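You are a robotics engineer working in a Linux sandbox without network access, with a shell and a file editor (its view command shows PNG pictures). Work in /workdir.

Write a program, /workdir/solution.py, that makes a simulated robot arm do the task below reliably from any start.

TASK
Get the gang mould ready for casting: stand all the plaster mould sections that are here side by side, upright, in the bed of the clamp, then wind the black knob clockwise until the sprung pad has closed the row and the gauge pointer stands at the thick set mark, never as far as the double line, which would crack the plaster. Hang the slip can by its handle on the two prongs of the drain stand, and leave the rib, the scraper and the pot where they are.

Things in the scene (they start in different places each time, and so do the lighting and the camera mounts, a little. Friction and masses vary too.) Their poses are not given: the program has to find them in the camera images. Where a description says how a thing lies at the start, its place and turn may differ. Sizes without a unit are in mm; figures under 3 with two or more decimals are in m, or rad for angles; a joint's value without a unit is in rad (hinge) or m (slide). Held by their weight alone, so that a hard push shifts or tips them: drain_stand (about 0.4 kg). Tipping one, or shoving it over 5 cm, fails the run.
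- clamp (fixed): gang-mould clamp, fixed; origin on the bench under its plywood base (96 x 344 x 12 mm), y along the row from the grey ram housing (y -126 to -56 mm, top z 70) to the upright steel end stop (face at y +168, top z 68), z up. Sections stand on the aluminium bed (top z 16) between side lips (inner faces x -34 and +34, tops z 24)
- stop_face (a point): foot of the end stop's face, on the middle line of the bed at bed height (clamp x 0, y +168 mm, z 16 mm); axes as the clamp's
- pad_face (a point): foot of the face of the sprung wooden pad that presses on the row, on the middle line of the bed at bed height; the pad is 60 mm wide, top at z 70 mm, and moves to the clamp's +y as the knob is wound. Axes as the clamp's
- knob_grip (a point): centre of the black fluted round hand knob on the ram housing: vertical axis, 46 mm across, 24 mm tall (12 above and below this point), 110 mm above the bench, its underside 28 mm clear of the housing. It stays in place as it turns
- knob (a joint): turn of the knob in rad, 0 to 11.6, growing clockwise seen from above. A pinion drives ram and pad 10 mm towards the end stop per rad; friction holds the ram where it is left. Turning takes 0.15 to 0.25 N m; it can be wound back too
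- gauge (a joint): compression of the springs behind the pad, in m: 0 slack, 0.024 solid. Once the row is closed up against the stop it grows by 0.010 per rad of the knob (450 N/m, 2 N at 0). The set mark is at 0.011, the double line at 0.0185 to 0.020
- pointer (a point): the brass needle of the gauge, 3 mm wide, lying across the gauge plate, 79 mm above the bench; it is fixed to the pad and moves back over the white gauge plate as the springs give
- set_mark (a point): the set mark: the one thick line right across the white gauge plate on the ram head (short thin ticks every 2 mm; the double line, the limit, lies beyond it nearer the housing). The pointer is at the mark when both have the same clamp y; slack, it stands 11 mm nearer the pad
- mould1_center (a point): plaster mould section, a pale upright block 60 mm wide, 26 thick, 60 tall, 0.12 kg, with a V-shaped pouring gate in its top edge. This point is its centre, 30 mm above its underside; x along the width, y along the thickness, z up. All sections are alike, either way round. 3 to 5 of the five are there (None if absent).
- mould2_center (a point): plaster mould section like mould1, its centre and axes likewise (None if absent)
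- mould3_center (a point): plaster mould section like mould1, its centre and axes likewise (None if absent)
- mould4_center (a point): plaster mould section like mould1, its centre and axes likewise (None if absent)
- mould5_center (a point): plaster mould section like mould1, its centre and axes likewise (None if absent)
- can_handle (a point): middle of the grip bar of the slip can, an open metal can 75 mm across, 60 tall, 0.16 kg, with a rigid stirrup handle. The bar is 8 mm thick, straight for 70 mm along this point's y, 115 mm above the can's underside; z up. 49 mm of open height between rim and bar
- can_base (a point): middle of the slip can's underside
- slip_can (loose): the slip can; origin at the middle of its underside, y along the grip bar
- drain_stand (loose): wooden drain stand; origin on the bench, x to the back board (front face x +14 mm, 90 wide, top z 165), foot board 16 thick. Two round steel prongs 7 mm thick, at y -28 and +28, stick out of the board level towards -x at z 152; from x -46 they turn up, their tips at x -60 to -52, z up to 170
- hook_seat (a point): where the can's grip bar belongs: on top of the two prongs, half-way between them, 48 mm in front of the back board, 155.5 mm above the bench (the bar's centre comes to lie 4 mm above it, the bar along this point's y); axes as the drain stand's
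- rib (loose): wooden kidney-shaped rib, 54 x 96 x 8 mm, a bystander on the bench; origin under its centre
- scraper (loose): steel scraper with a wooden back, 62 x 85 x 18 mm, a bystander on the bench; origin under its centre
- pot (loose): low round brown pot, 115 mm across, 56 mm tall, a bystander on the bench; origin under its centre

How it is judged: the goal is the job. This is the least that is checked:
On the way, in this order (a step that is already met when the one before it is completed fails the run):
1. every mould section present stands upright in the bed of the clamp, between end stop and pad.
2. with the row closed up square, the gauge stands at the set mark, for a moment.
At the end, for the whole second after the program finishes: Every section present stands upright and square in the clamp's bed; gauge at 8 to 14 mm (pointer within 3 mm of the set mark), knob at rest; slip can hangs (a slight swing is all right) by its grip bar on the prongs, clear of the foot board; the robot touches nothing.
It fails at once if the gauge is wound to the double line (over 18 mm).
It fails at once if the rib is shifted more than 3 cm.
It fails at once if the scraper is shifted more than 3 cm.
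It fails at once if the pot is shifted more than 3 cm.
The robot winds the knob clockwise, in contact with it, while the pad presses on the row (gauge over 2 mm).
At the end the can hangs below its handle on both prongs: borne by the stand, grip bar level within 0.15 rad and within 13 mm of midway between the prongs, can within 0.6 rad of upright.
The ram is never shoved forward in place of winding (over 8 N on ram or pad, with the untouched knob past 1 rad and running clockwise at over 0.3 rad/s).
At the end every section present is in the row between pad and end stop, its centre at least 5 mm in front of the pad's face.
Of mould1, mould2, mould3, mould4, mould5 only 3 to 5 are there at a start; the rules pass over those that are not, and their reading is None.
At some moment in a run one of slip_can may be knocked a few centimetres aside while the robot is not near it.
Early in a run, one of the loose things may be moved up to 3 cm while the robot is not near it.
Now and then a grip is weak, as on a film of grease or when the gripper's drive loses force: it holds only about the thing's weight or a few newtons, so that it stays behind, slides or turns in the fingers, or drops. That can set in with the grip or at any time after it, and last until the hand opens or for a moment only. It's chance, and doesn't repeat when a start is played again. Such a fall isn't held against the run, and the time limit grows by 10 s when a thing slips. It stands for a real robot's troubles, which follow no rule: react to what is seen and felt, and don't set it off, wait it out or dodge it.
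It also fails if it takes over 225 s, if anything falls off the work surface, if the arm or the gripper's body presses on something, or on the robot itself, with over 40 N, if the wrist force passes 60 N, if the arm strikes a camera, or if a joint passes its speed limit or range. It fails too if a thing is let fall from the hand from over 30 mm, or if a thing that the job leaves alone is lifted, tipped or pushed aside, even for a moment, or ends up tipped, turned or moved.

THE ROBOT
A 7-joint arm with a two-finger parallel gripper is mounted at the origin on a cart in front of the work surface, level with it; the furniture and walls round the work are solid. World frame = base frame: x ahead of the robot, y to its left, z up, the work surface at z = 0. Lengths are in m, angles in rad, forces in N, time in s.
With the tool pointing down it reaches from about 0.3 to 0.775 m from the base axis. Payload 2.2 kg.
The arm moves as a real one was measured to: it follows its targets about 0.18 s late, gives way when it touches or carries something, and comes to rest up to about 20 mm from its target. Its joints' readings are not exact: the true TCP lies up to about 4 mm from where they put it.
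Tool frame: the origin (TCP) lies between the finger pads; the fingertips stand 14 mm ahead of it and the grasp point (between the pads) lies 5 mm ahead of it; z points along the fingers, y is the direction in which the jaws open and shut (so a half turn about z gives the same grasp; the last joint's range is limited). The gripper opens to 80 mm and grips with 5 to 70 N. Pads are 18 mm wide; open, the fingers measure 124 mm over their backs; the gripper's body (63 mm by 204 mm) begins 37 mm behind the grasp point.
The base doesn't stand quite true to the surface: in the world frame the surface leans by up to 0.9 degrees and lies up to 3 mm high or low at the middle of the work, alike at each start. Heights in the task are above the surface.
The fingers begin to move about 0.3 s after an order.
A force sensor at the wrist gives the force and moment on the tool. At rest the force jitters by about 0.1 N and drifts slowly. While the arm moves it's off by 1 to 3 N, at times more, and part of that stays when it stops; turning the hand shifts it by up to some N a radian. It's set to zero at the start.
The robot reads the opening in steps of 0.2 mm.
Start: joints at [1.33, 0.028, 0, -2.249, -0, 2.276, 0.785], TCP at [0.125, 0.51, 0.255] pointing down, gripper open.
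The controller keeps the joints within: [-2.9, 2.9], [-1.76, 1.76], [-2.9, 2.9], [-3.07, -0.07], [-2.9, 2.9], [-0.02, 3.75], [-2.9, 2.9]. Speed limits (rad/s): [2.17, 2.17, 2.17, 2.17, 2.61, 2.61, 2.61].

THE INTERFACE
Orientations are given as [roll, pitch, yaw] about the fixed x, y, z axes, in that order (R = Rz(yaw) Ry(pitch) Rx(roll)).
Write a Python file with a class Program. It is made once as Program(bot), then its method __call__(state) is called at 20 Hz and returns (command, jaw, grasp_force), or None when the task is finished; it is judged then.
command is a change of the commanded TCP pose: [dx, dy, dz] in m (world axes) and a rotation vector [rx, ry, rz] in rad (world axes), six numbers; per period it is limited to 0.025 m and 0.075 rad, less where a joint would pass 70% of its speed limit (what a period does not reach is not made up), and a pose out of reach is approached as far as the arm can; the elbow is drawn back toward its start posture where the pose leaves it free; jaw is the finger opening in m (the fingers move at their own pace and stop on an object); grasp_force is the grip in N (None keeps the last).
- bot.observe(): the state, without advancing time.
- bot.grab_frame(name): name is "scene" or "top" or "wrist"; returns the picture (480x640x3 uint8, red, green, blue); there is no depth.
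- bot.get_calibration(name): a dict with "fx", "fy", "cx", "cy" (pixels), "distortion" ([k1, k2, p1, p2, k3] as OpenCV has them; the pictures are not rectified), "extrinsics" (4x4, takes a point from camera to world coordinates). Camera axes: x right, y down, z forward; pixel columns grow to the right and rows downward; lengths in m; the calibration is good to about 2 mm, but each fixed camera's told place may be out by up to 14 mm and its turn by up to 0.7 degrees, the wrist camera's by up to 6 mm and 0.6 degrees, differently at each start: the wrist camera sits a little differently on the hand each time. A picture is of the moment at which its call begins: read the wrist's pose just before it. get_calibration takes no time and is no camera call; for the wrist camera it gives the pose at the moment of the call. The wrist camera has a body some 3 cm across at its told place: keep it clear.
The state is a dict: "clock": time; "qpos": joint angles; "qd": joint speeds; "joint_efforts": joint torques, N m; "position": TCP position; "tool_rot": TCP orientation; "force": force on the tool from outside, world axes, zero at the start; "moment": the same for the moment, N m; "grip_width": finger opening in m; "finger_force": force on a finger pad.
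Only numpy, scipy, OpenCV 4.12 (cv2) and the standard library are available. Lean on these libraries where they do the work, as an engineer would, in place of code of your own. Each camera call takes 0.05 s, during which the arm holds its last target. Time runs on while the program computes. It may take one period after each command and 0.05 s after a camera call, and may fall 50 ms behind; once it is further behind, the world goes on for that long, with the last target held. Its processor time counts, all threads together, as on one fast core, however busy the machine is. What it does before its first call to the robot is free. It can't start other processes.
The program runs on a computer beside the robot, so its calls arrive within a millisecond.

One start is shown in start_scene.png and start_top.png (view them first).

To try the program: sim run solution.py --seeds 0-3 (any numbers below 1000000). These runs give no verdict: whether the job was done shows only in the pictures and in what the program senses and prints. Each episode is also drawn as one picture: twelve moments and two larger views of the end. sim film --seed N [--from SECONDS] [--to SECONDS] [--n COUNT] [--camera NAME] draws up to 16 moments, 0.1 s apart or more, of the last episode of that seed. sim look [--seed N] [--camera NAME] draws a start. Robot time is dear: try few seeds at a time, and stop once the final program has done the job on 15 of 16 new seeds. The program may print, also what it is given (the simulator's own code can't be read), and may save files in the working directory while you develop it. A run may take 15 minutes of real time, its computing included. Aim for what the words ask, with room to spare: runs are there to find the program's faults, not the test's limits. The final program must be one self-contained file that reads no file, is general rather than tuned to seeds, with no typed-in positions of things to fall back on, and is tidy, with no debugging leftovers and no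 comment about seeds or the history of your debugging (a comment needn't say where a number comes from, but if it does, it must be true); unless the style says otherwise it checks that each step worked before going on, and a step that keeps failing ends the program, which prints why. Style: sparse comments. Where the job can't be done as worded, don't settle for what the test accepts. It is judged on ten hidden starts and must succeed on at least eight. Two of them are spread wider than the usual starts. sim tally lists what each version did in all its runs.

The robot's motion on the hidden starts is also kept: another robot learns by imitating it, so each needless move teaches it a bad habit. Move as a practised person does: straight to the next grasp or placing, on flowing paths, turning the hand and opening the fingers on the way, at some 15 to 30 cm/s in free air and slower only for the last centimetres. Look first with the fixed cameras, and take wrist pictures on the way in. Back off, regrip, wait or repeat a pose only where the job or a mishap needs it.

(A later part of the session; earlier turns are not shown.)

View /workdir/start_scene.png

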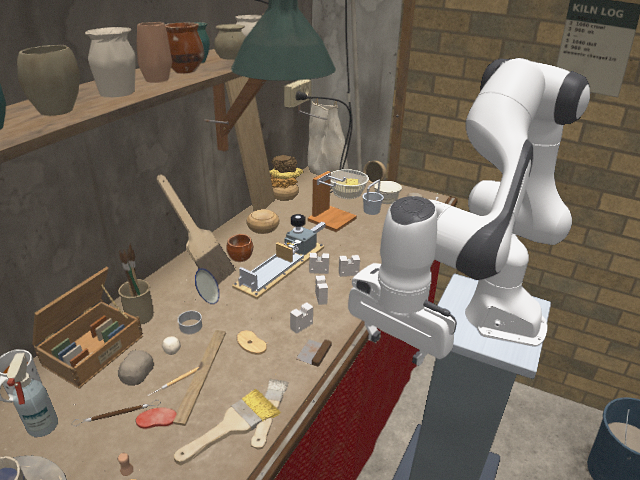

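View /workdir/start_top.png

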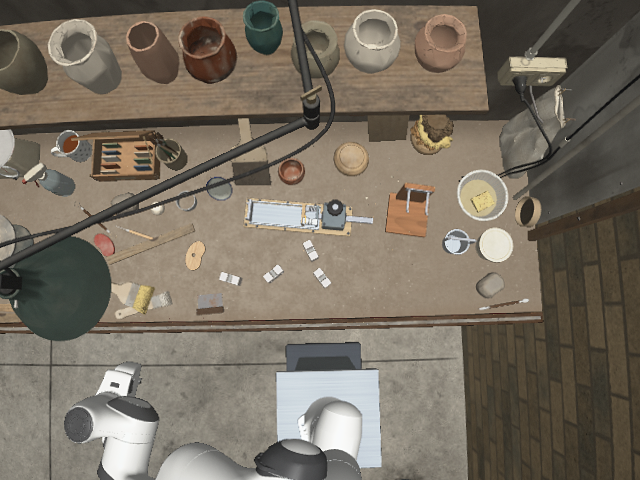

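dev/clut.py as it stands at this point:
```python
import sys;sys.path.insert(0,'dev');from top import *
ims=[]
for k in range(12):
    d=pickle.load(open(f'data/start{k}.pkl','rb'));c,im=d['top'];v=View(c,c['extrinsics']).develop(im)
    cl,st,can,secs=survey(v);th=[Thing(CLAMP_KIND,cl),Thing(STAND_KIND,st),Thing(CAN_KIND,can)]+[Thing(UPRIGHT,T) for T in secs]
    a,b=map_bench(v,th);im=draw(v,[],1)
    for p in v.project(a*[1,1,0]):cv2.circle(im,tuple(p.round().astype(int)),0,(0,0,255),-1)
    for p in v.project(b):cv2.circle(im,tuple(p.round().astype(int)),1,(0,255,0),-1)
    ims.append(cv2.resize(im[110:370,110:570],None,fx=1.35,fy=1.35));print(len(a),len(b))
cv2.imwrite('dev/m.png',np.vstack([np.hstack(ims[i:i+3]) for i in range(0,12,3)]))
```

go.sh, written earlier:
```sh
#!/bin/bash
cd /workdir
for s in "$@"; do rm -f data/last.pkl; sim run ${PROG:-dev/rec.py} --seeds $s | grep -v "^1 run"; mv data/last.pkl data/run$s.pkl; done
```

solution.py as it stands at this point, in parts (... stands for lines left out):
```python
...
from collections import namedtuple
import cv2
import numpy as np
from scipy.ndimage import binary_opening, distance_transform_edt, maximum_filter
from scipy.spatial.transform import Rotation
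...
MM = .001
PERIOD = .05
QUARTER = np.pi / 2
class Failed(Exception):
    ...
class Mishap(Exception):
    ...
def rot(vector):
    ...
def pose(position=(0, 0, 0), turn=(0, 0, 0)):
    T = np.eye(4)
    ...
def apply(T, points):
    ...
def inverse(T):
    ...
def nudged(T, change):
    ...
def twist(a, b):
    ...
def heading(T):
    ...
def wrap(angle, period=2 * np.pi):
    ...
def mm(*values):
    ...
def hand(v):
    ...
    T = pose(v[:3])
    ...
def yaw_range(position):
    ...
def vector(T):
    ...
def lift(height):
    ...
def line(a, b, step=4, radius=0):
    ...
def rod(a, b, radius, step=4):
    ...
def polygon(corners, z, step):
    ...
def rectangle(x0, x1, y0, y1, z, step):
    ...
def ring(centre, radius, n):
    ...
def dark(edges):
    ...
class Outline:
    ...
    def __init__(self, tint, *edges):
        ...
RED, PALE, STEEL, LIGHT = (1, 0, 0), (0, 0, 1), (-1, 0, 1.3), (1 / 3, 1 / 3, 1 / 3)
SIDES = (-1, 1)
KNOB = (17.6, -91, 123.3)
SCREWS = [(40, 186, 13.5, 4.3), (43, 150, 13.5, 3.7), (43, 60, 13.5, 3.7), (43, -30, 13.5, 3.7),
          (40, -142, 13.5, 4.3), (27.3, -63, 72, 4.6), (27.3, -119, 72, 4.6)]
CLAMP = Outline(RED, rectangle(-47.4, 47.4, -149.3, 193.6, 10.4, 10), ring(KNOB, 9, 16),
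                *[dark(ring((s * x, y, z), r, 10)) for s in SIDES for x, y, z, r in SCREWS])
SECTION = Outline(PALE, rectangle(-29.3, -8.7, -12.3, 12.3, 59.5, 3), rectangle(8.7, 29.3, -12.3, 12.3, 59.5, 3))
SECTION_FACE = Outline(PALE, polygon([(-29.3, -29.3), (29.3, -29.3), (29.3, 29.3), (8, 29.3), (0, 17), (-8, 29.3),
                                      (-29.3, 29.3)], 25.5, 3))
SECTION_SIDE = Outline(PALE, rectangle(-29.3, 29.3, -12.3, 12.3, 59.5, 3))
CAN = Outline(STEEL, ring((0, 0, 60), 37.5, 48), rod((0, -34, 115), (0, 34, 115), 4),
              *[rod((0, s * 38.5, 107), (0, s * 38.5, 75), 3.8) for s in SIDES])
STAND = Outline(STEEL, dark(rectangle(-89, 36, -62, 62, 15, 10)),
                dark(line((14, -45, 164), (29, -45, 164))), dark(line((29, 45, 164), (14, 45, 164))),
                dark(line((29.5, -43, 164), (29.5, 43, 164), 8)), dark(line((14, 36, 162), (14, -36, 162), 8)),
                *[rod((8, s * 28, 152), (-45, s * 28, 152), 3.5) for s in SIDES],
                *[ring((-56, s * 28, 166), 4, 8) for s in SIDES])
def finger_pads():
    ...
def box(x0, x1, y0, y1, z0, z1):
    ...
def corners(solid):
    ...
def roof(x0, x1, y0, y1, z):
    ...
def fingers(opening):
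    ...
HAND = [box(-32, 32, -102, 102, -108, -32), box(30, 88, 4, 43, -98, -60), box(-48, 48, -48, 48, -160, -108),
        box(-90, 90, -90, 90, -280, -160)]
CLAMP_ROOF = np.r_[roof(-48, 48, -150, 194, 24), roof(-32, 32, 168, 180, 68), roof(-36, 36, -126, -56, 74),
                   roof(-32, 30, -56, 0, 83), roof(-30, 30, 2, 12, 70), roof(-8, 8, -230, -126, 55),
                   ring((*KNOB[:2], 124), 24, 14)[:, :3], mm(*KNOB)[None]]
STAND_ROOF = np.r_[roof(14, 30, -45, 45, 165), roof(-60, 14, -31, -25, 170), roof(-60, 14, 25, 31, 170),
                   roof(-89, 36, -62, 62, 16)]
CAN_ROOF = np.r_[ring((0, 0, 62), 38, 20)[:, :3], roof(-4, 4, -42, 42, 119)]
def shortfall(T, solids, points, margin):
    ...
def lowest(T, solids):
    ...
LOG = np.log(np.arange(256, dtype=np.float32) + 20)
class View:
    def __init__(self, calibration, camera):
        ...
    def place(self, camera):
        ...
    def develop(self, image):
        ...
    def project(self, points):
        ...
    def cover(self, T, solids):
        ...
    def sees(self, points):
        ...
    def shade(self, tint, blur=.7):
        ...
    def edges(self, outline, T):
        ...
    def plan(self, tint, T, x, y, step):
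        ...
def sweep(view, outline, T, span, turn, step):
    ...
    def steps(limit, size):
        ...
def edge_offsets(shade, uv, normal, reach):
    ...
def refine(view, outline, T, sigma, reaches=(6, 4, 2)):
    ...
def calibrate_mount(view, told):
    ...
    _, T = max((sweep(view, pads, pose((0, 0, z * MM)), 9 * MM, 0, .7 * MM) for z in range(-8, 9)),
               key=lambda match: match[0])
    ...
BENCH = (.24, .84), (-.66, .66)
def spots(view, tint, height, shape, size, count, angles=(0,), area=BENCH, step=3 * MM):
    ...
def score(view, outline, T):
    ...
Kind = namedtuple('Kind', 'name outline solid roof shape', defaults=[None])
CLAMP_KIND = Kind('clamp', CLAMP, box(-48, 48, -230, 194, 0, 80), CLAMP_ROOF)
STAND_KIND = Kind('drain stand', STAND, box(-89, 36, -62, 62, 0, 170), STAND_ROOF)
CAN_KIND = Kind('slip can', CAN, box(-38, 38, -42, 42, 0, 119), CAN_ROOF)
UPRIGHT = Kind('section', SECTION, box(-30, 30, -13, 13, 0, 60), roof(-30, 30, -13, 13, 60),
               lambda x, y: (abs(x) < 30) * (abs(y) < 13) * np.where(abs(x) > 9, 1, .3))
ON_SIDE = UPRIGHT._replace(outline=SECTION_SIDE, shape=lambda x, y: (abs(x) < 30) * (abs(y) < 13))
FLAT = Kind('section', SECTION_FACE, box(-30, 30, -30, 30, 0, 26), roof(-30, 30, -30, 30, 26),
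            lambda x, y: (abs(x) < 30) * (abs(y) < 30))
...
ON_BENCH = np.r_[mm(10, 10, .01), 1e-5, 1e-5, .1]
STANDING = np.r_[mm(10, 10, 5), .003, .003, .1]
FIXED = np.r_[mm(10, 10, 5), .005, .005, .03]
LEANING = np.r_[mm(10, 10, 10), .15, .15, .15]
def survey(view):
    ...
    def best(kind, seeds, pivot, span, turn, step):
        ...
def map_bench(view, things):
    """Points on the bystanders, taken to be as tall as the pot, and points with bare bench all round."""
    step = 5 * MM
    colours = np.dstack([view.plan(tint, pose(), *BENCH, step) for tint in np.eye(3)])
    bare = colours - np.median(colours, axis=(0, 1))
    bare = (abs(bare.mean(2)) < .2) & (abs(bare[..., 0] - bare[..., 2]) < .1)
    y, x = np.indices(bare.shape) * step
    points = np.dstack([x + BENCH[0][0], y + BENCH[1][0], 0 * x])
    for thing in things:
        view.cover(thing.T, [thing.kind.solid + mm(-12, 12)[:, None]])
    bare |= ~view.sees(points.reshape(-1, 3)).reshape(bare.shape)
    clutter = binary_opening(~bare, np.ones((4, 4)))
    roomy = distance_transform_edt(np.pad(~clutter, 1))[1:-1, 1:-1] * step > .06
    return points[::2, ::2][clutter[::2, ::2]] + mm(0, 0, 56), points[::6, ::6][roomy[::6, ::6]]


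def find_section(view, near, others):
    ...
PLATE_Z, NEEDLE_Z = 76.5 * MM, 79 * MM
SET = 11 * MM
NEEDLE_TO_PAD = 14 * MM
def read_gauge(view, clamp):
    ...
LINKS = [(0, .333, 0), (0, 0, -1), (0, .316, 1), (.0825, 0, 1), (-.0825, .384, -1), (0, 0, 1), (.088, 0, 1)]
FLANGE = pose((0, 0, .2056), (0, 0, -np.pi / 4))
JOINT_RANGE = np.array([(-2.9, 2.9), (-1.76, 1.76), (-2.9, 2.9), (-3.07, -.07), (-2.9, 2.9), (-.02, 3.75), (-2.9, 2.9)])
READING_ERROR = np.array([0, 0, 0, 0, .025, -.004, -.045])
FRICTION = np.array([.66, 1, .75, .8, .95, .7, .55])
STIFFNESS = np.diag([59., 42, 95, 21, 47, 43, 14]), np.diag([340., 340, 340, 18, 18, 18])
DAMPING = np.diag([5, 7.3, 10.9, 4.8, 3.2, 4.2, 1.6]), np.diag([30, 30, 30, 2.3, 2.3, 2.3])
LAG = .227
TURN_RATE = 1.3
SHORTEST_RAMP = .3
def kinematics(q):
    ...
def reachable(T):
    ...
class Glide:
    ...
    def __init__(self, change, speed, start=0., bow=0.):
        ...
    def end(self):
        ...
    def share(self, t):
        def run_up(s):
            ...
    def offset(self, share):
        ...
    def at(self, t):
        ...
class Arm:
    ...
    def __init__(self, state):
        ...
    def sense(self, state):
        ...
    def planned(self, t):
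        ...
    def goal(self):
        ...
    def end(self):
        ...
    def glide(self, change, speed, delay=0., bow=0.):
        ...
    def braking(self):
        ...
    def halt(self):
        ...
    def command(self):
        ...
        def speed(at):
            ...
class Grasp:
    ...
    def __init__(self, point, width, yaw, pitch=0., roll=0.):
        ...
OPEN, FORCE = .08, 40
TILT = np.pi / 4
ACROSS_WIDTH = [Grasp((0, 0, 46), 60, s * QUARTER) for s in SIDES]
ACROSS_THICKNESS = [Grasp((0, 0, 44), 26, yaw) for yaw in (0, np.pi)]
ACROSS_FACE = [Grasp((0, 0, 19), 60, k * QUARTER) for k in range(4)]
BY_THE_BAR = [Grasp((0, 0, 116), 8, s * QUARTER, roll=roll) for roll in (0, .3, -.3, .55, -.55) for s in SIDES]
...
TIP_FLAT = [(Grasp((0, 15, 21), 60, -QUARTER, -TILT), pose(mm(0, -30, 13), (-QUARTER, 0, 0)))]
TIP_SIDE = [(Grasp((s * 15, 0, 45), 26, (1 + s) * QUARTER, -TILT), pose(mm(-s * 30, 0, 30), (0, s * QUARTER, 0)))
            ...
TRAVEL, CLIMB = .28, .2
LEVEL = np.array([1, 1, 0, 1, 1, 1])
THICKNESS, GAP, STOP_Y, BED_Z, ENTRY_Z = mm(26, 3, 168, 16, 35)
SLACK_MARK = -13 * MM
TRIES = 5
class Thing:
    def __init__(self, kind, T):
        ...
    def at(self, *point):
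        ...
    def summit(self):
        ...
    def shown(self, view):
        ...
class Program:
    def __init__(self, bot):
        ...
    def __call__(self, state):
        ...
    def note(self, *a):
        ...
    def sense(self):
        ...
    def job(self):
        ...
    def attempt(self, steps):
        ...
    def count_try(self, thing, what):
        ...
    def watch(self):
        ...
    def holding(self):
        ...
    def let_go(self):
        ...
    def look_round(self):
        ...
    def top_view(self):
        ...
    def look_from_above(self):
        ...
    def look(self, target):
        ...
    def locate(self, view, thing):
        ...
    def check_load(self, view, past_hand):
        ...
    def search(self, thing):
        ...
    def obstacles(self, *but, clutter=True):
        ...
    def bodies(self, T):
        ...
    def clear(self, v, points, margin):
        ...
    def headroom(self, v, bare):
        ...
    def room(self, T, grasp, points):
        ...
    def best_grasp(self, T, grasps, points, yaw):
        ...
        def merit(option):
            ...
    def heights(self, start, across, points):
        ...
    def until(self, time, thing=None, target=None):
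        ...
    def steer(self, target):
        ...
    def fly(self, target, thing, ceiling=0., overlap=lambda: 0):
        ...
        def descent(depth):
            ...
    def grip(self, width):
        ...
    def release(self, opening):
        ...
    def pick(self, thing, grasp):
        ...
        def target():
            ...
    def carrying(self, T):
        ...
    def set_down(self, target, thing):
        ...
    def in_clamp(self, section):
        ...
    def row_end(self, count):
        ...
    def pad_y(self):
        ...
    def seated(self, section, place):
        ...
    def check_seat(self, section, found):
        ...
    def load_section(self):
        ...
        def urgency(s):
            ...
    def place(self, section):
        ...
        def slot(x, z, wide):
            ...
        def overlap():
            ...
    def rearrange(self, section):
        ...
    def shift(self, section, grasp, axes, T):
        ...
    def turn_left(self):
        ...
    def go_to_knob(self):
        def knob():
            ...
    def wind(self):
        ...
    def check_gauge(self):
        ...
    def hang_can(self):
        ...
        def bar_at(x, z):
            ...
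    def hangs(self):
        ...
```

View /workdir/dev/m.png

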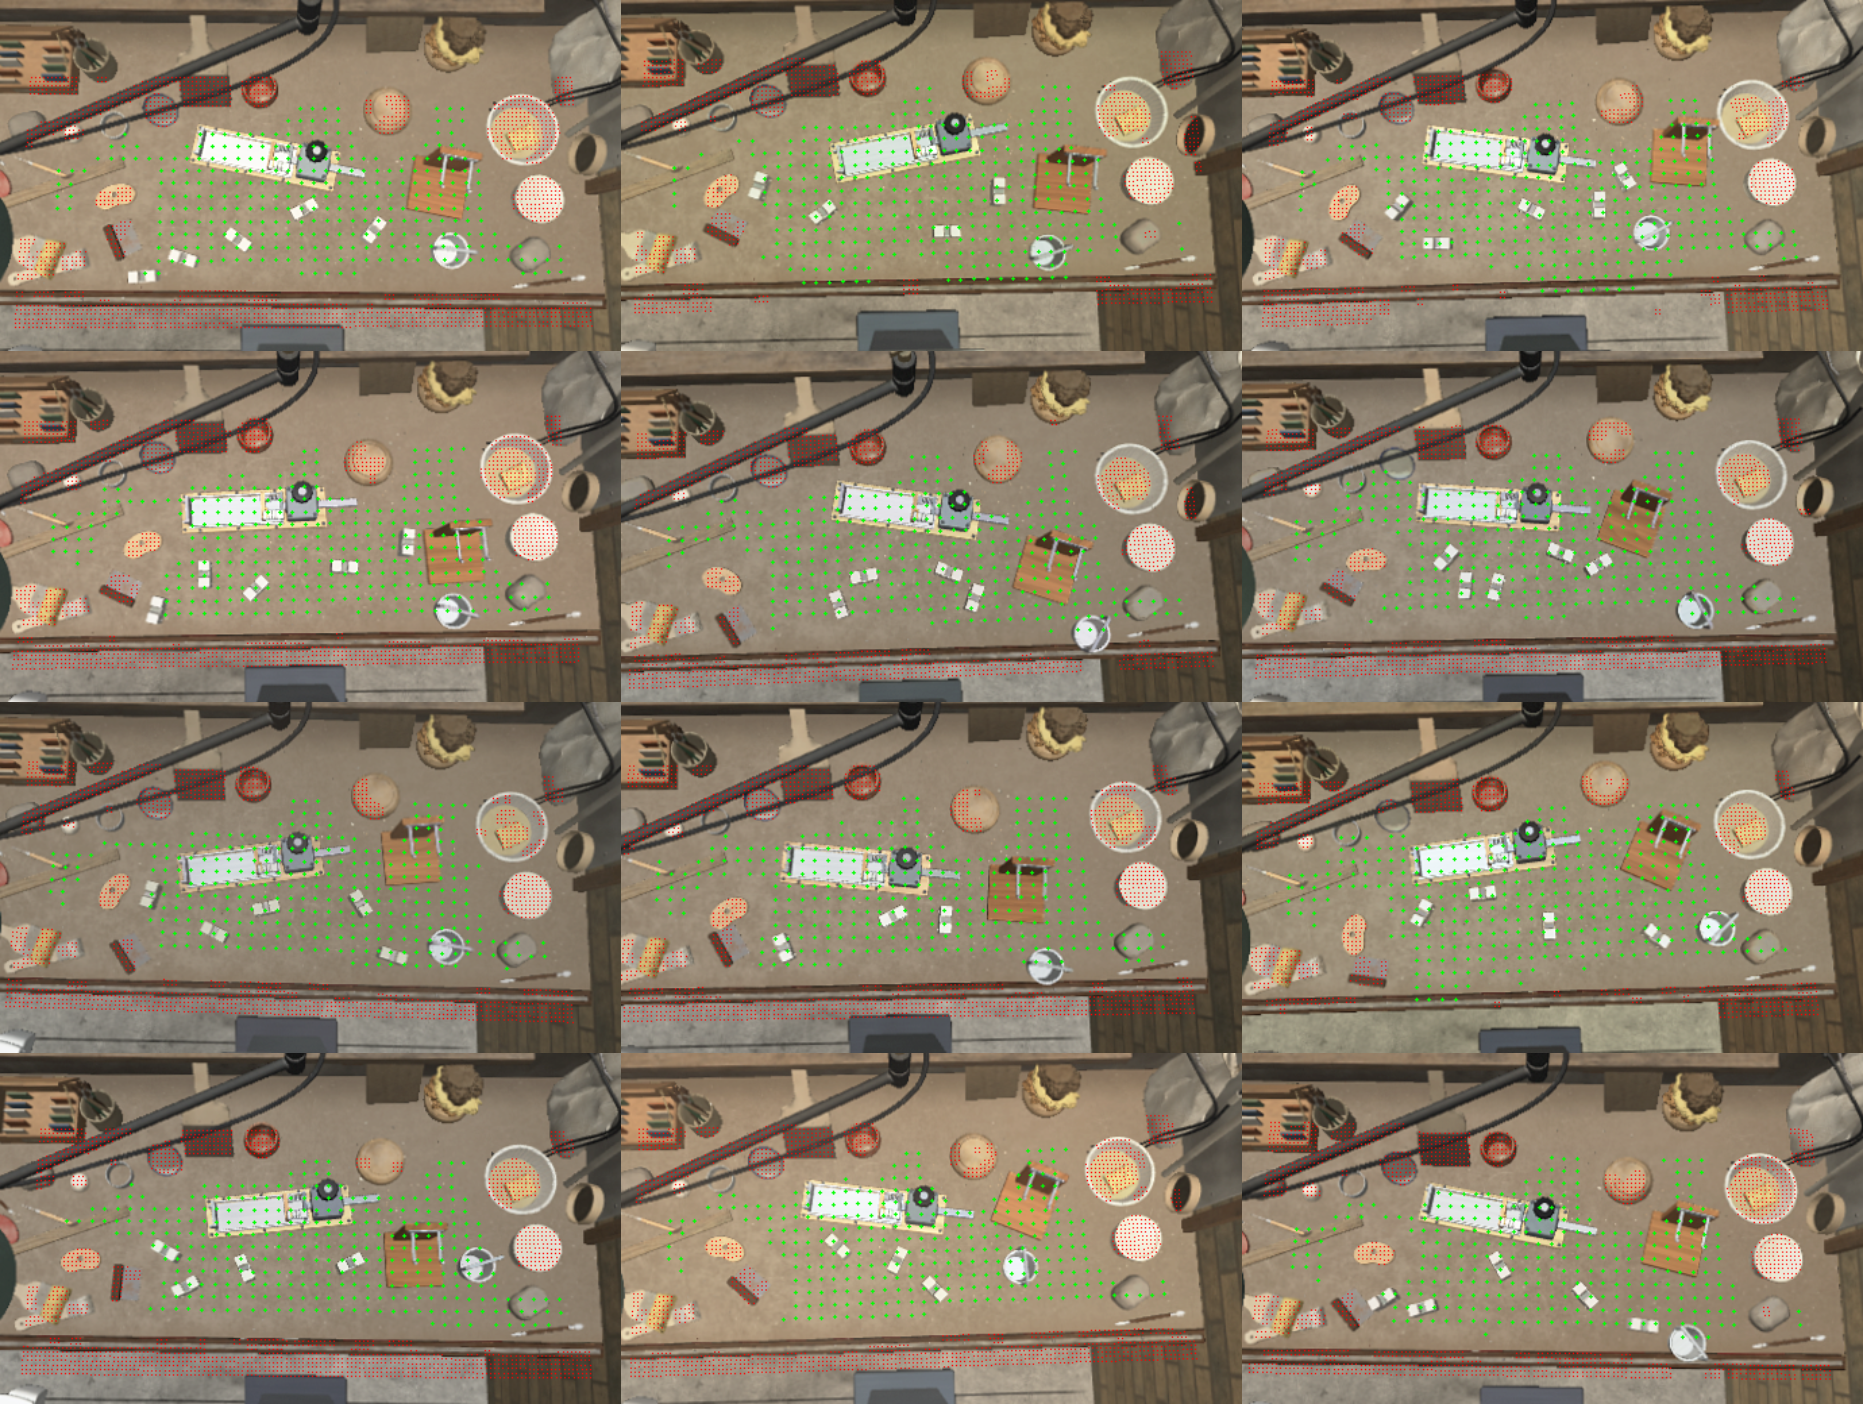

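```bash
cd /workdir; python3 - <<'E'
s=open('solution.py').read()
s=s.replace("np.pad(~clutter, 1))","np.pad(~binary_opening(~bare, np.ones((1, 2))), 1))")
open('solution.py','w').write(s)
E
python3 dev/clut.py | tr '\n' ' '; dev/go.sh 4; python3 dev/show.py 4 phases; python3 dev/show.py 4 notes | cut -c1-130
```

```text
1880 280 1243 274 1277 283 1777 267 1570 276 1643 285 1662 271 1781 274 1148 293 1732 294 1738 258 1659 278 seed 4: stopped at 71.70 s: the program stopped with an error, or used up its computing time (71.7 s, 1.6 s of it while the program computed)
  peaks (forces smoothed over 0.04 s; joint_speed as a share of its limit): {'wrist_N': 14.17, 'joint_speed': 0.61}
  printed:
    Traceback (most recent call last):
      File "/workdir/dev/rec.py", line 28, in __call__
        pickle.dump((s.log,s.notes),open('/workdir/data/last.pkl','wb'))
        ~~~~~~~~~~~^^^^^^^^^^^^^^^^^^^^^^^^^^^^^^^^^^^^^^^^^^^^^^^^^^^^^
    OSError: [Errno 27] File too large
    4.7 s: the grip on the section is weak
    17.4 s: the grip on the section is weak
    61.5 s: the hand is held up
    62.1 s: the hand is held up
    Done: 4 sections clamped, gauge at 10.5 mm, can hung
seed 4 drawn, picture: /workdir/pics/film_30_4.png
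Traceback (most recent call last):
  File "/workdir/dev/show.py", line 9, in <module>
    log,notes=pickle.load(open(f'data/run{sys.argv[1]}.pkl','rb'));mode=sys.argv[2]
              ~~~~~~~~~~~^^^^^^^^^^^^^^^^^^^^^^^^^^^^^^^^^^^^^^^^^
_pickle.UnpicklingError: pickle data was truncated
Traceback (most recent call last):
  File "/workdir/dev/show.py", line 9, in <module>
    log,notes=pickle.load(open(f'data/run{sys.argv[1]}.pkl','rb'));mode=sys.argv[2]
              ~~~~~~~~~~~^^^^^^^^^^^^^^^^^^^^^^^^^^^^^^^^^^^^^^^^^
_pickle.UnpicklingError: pickle data was truncated
```

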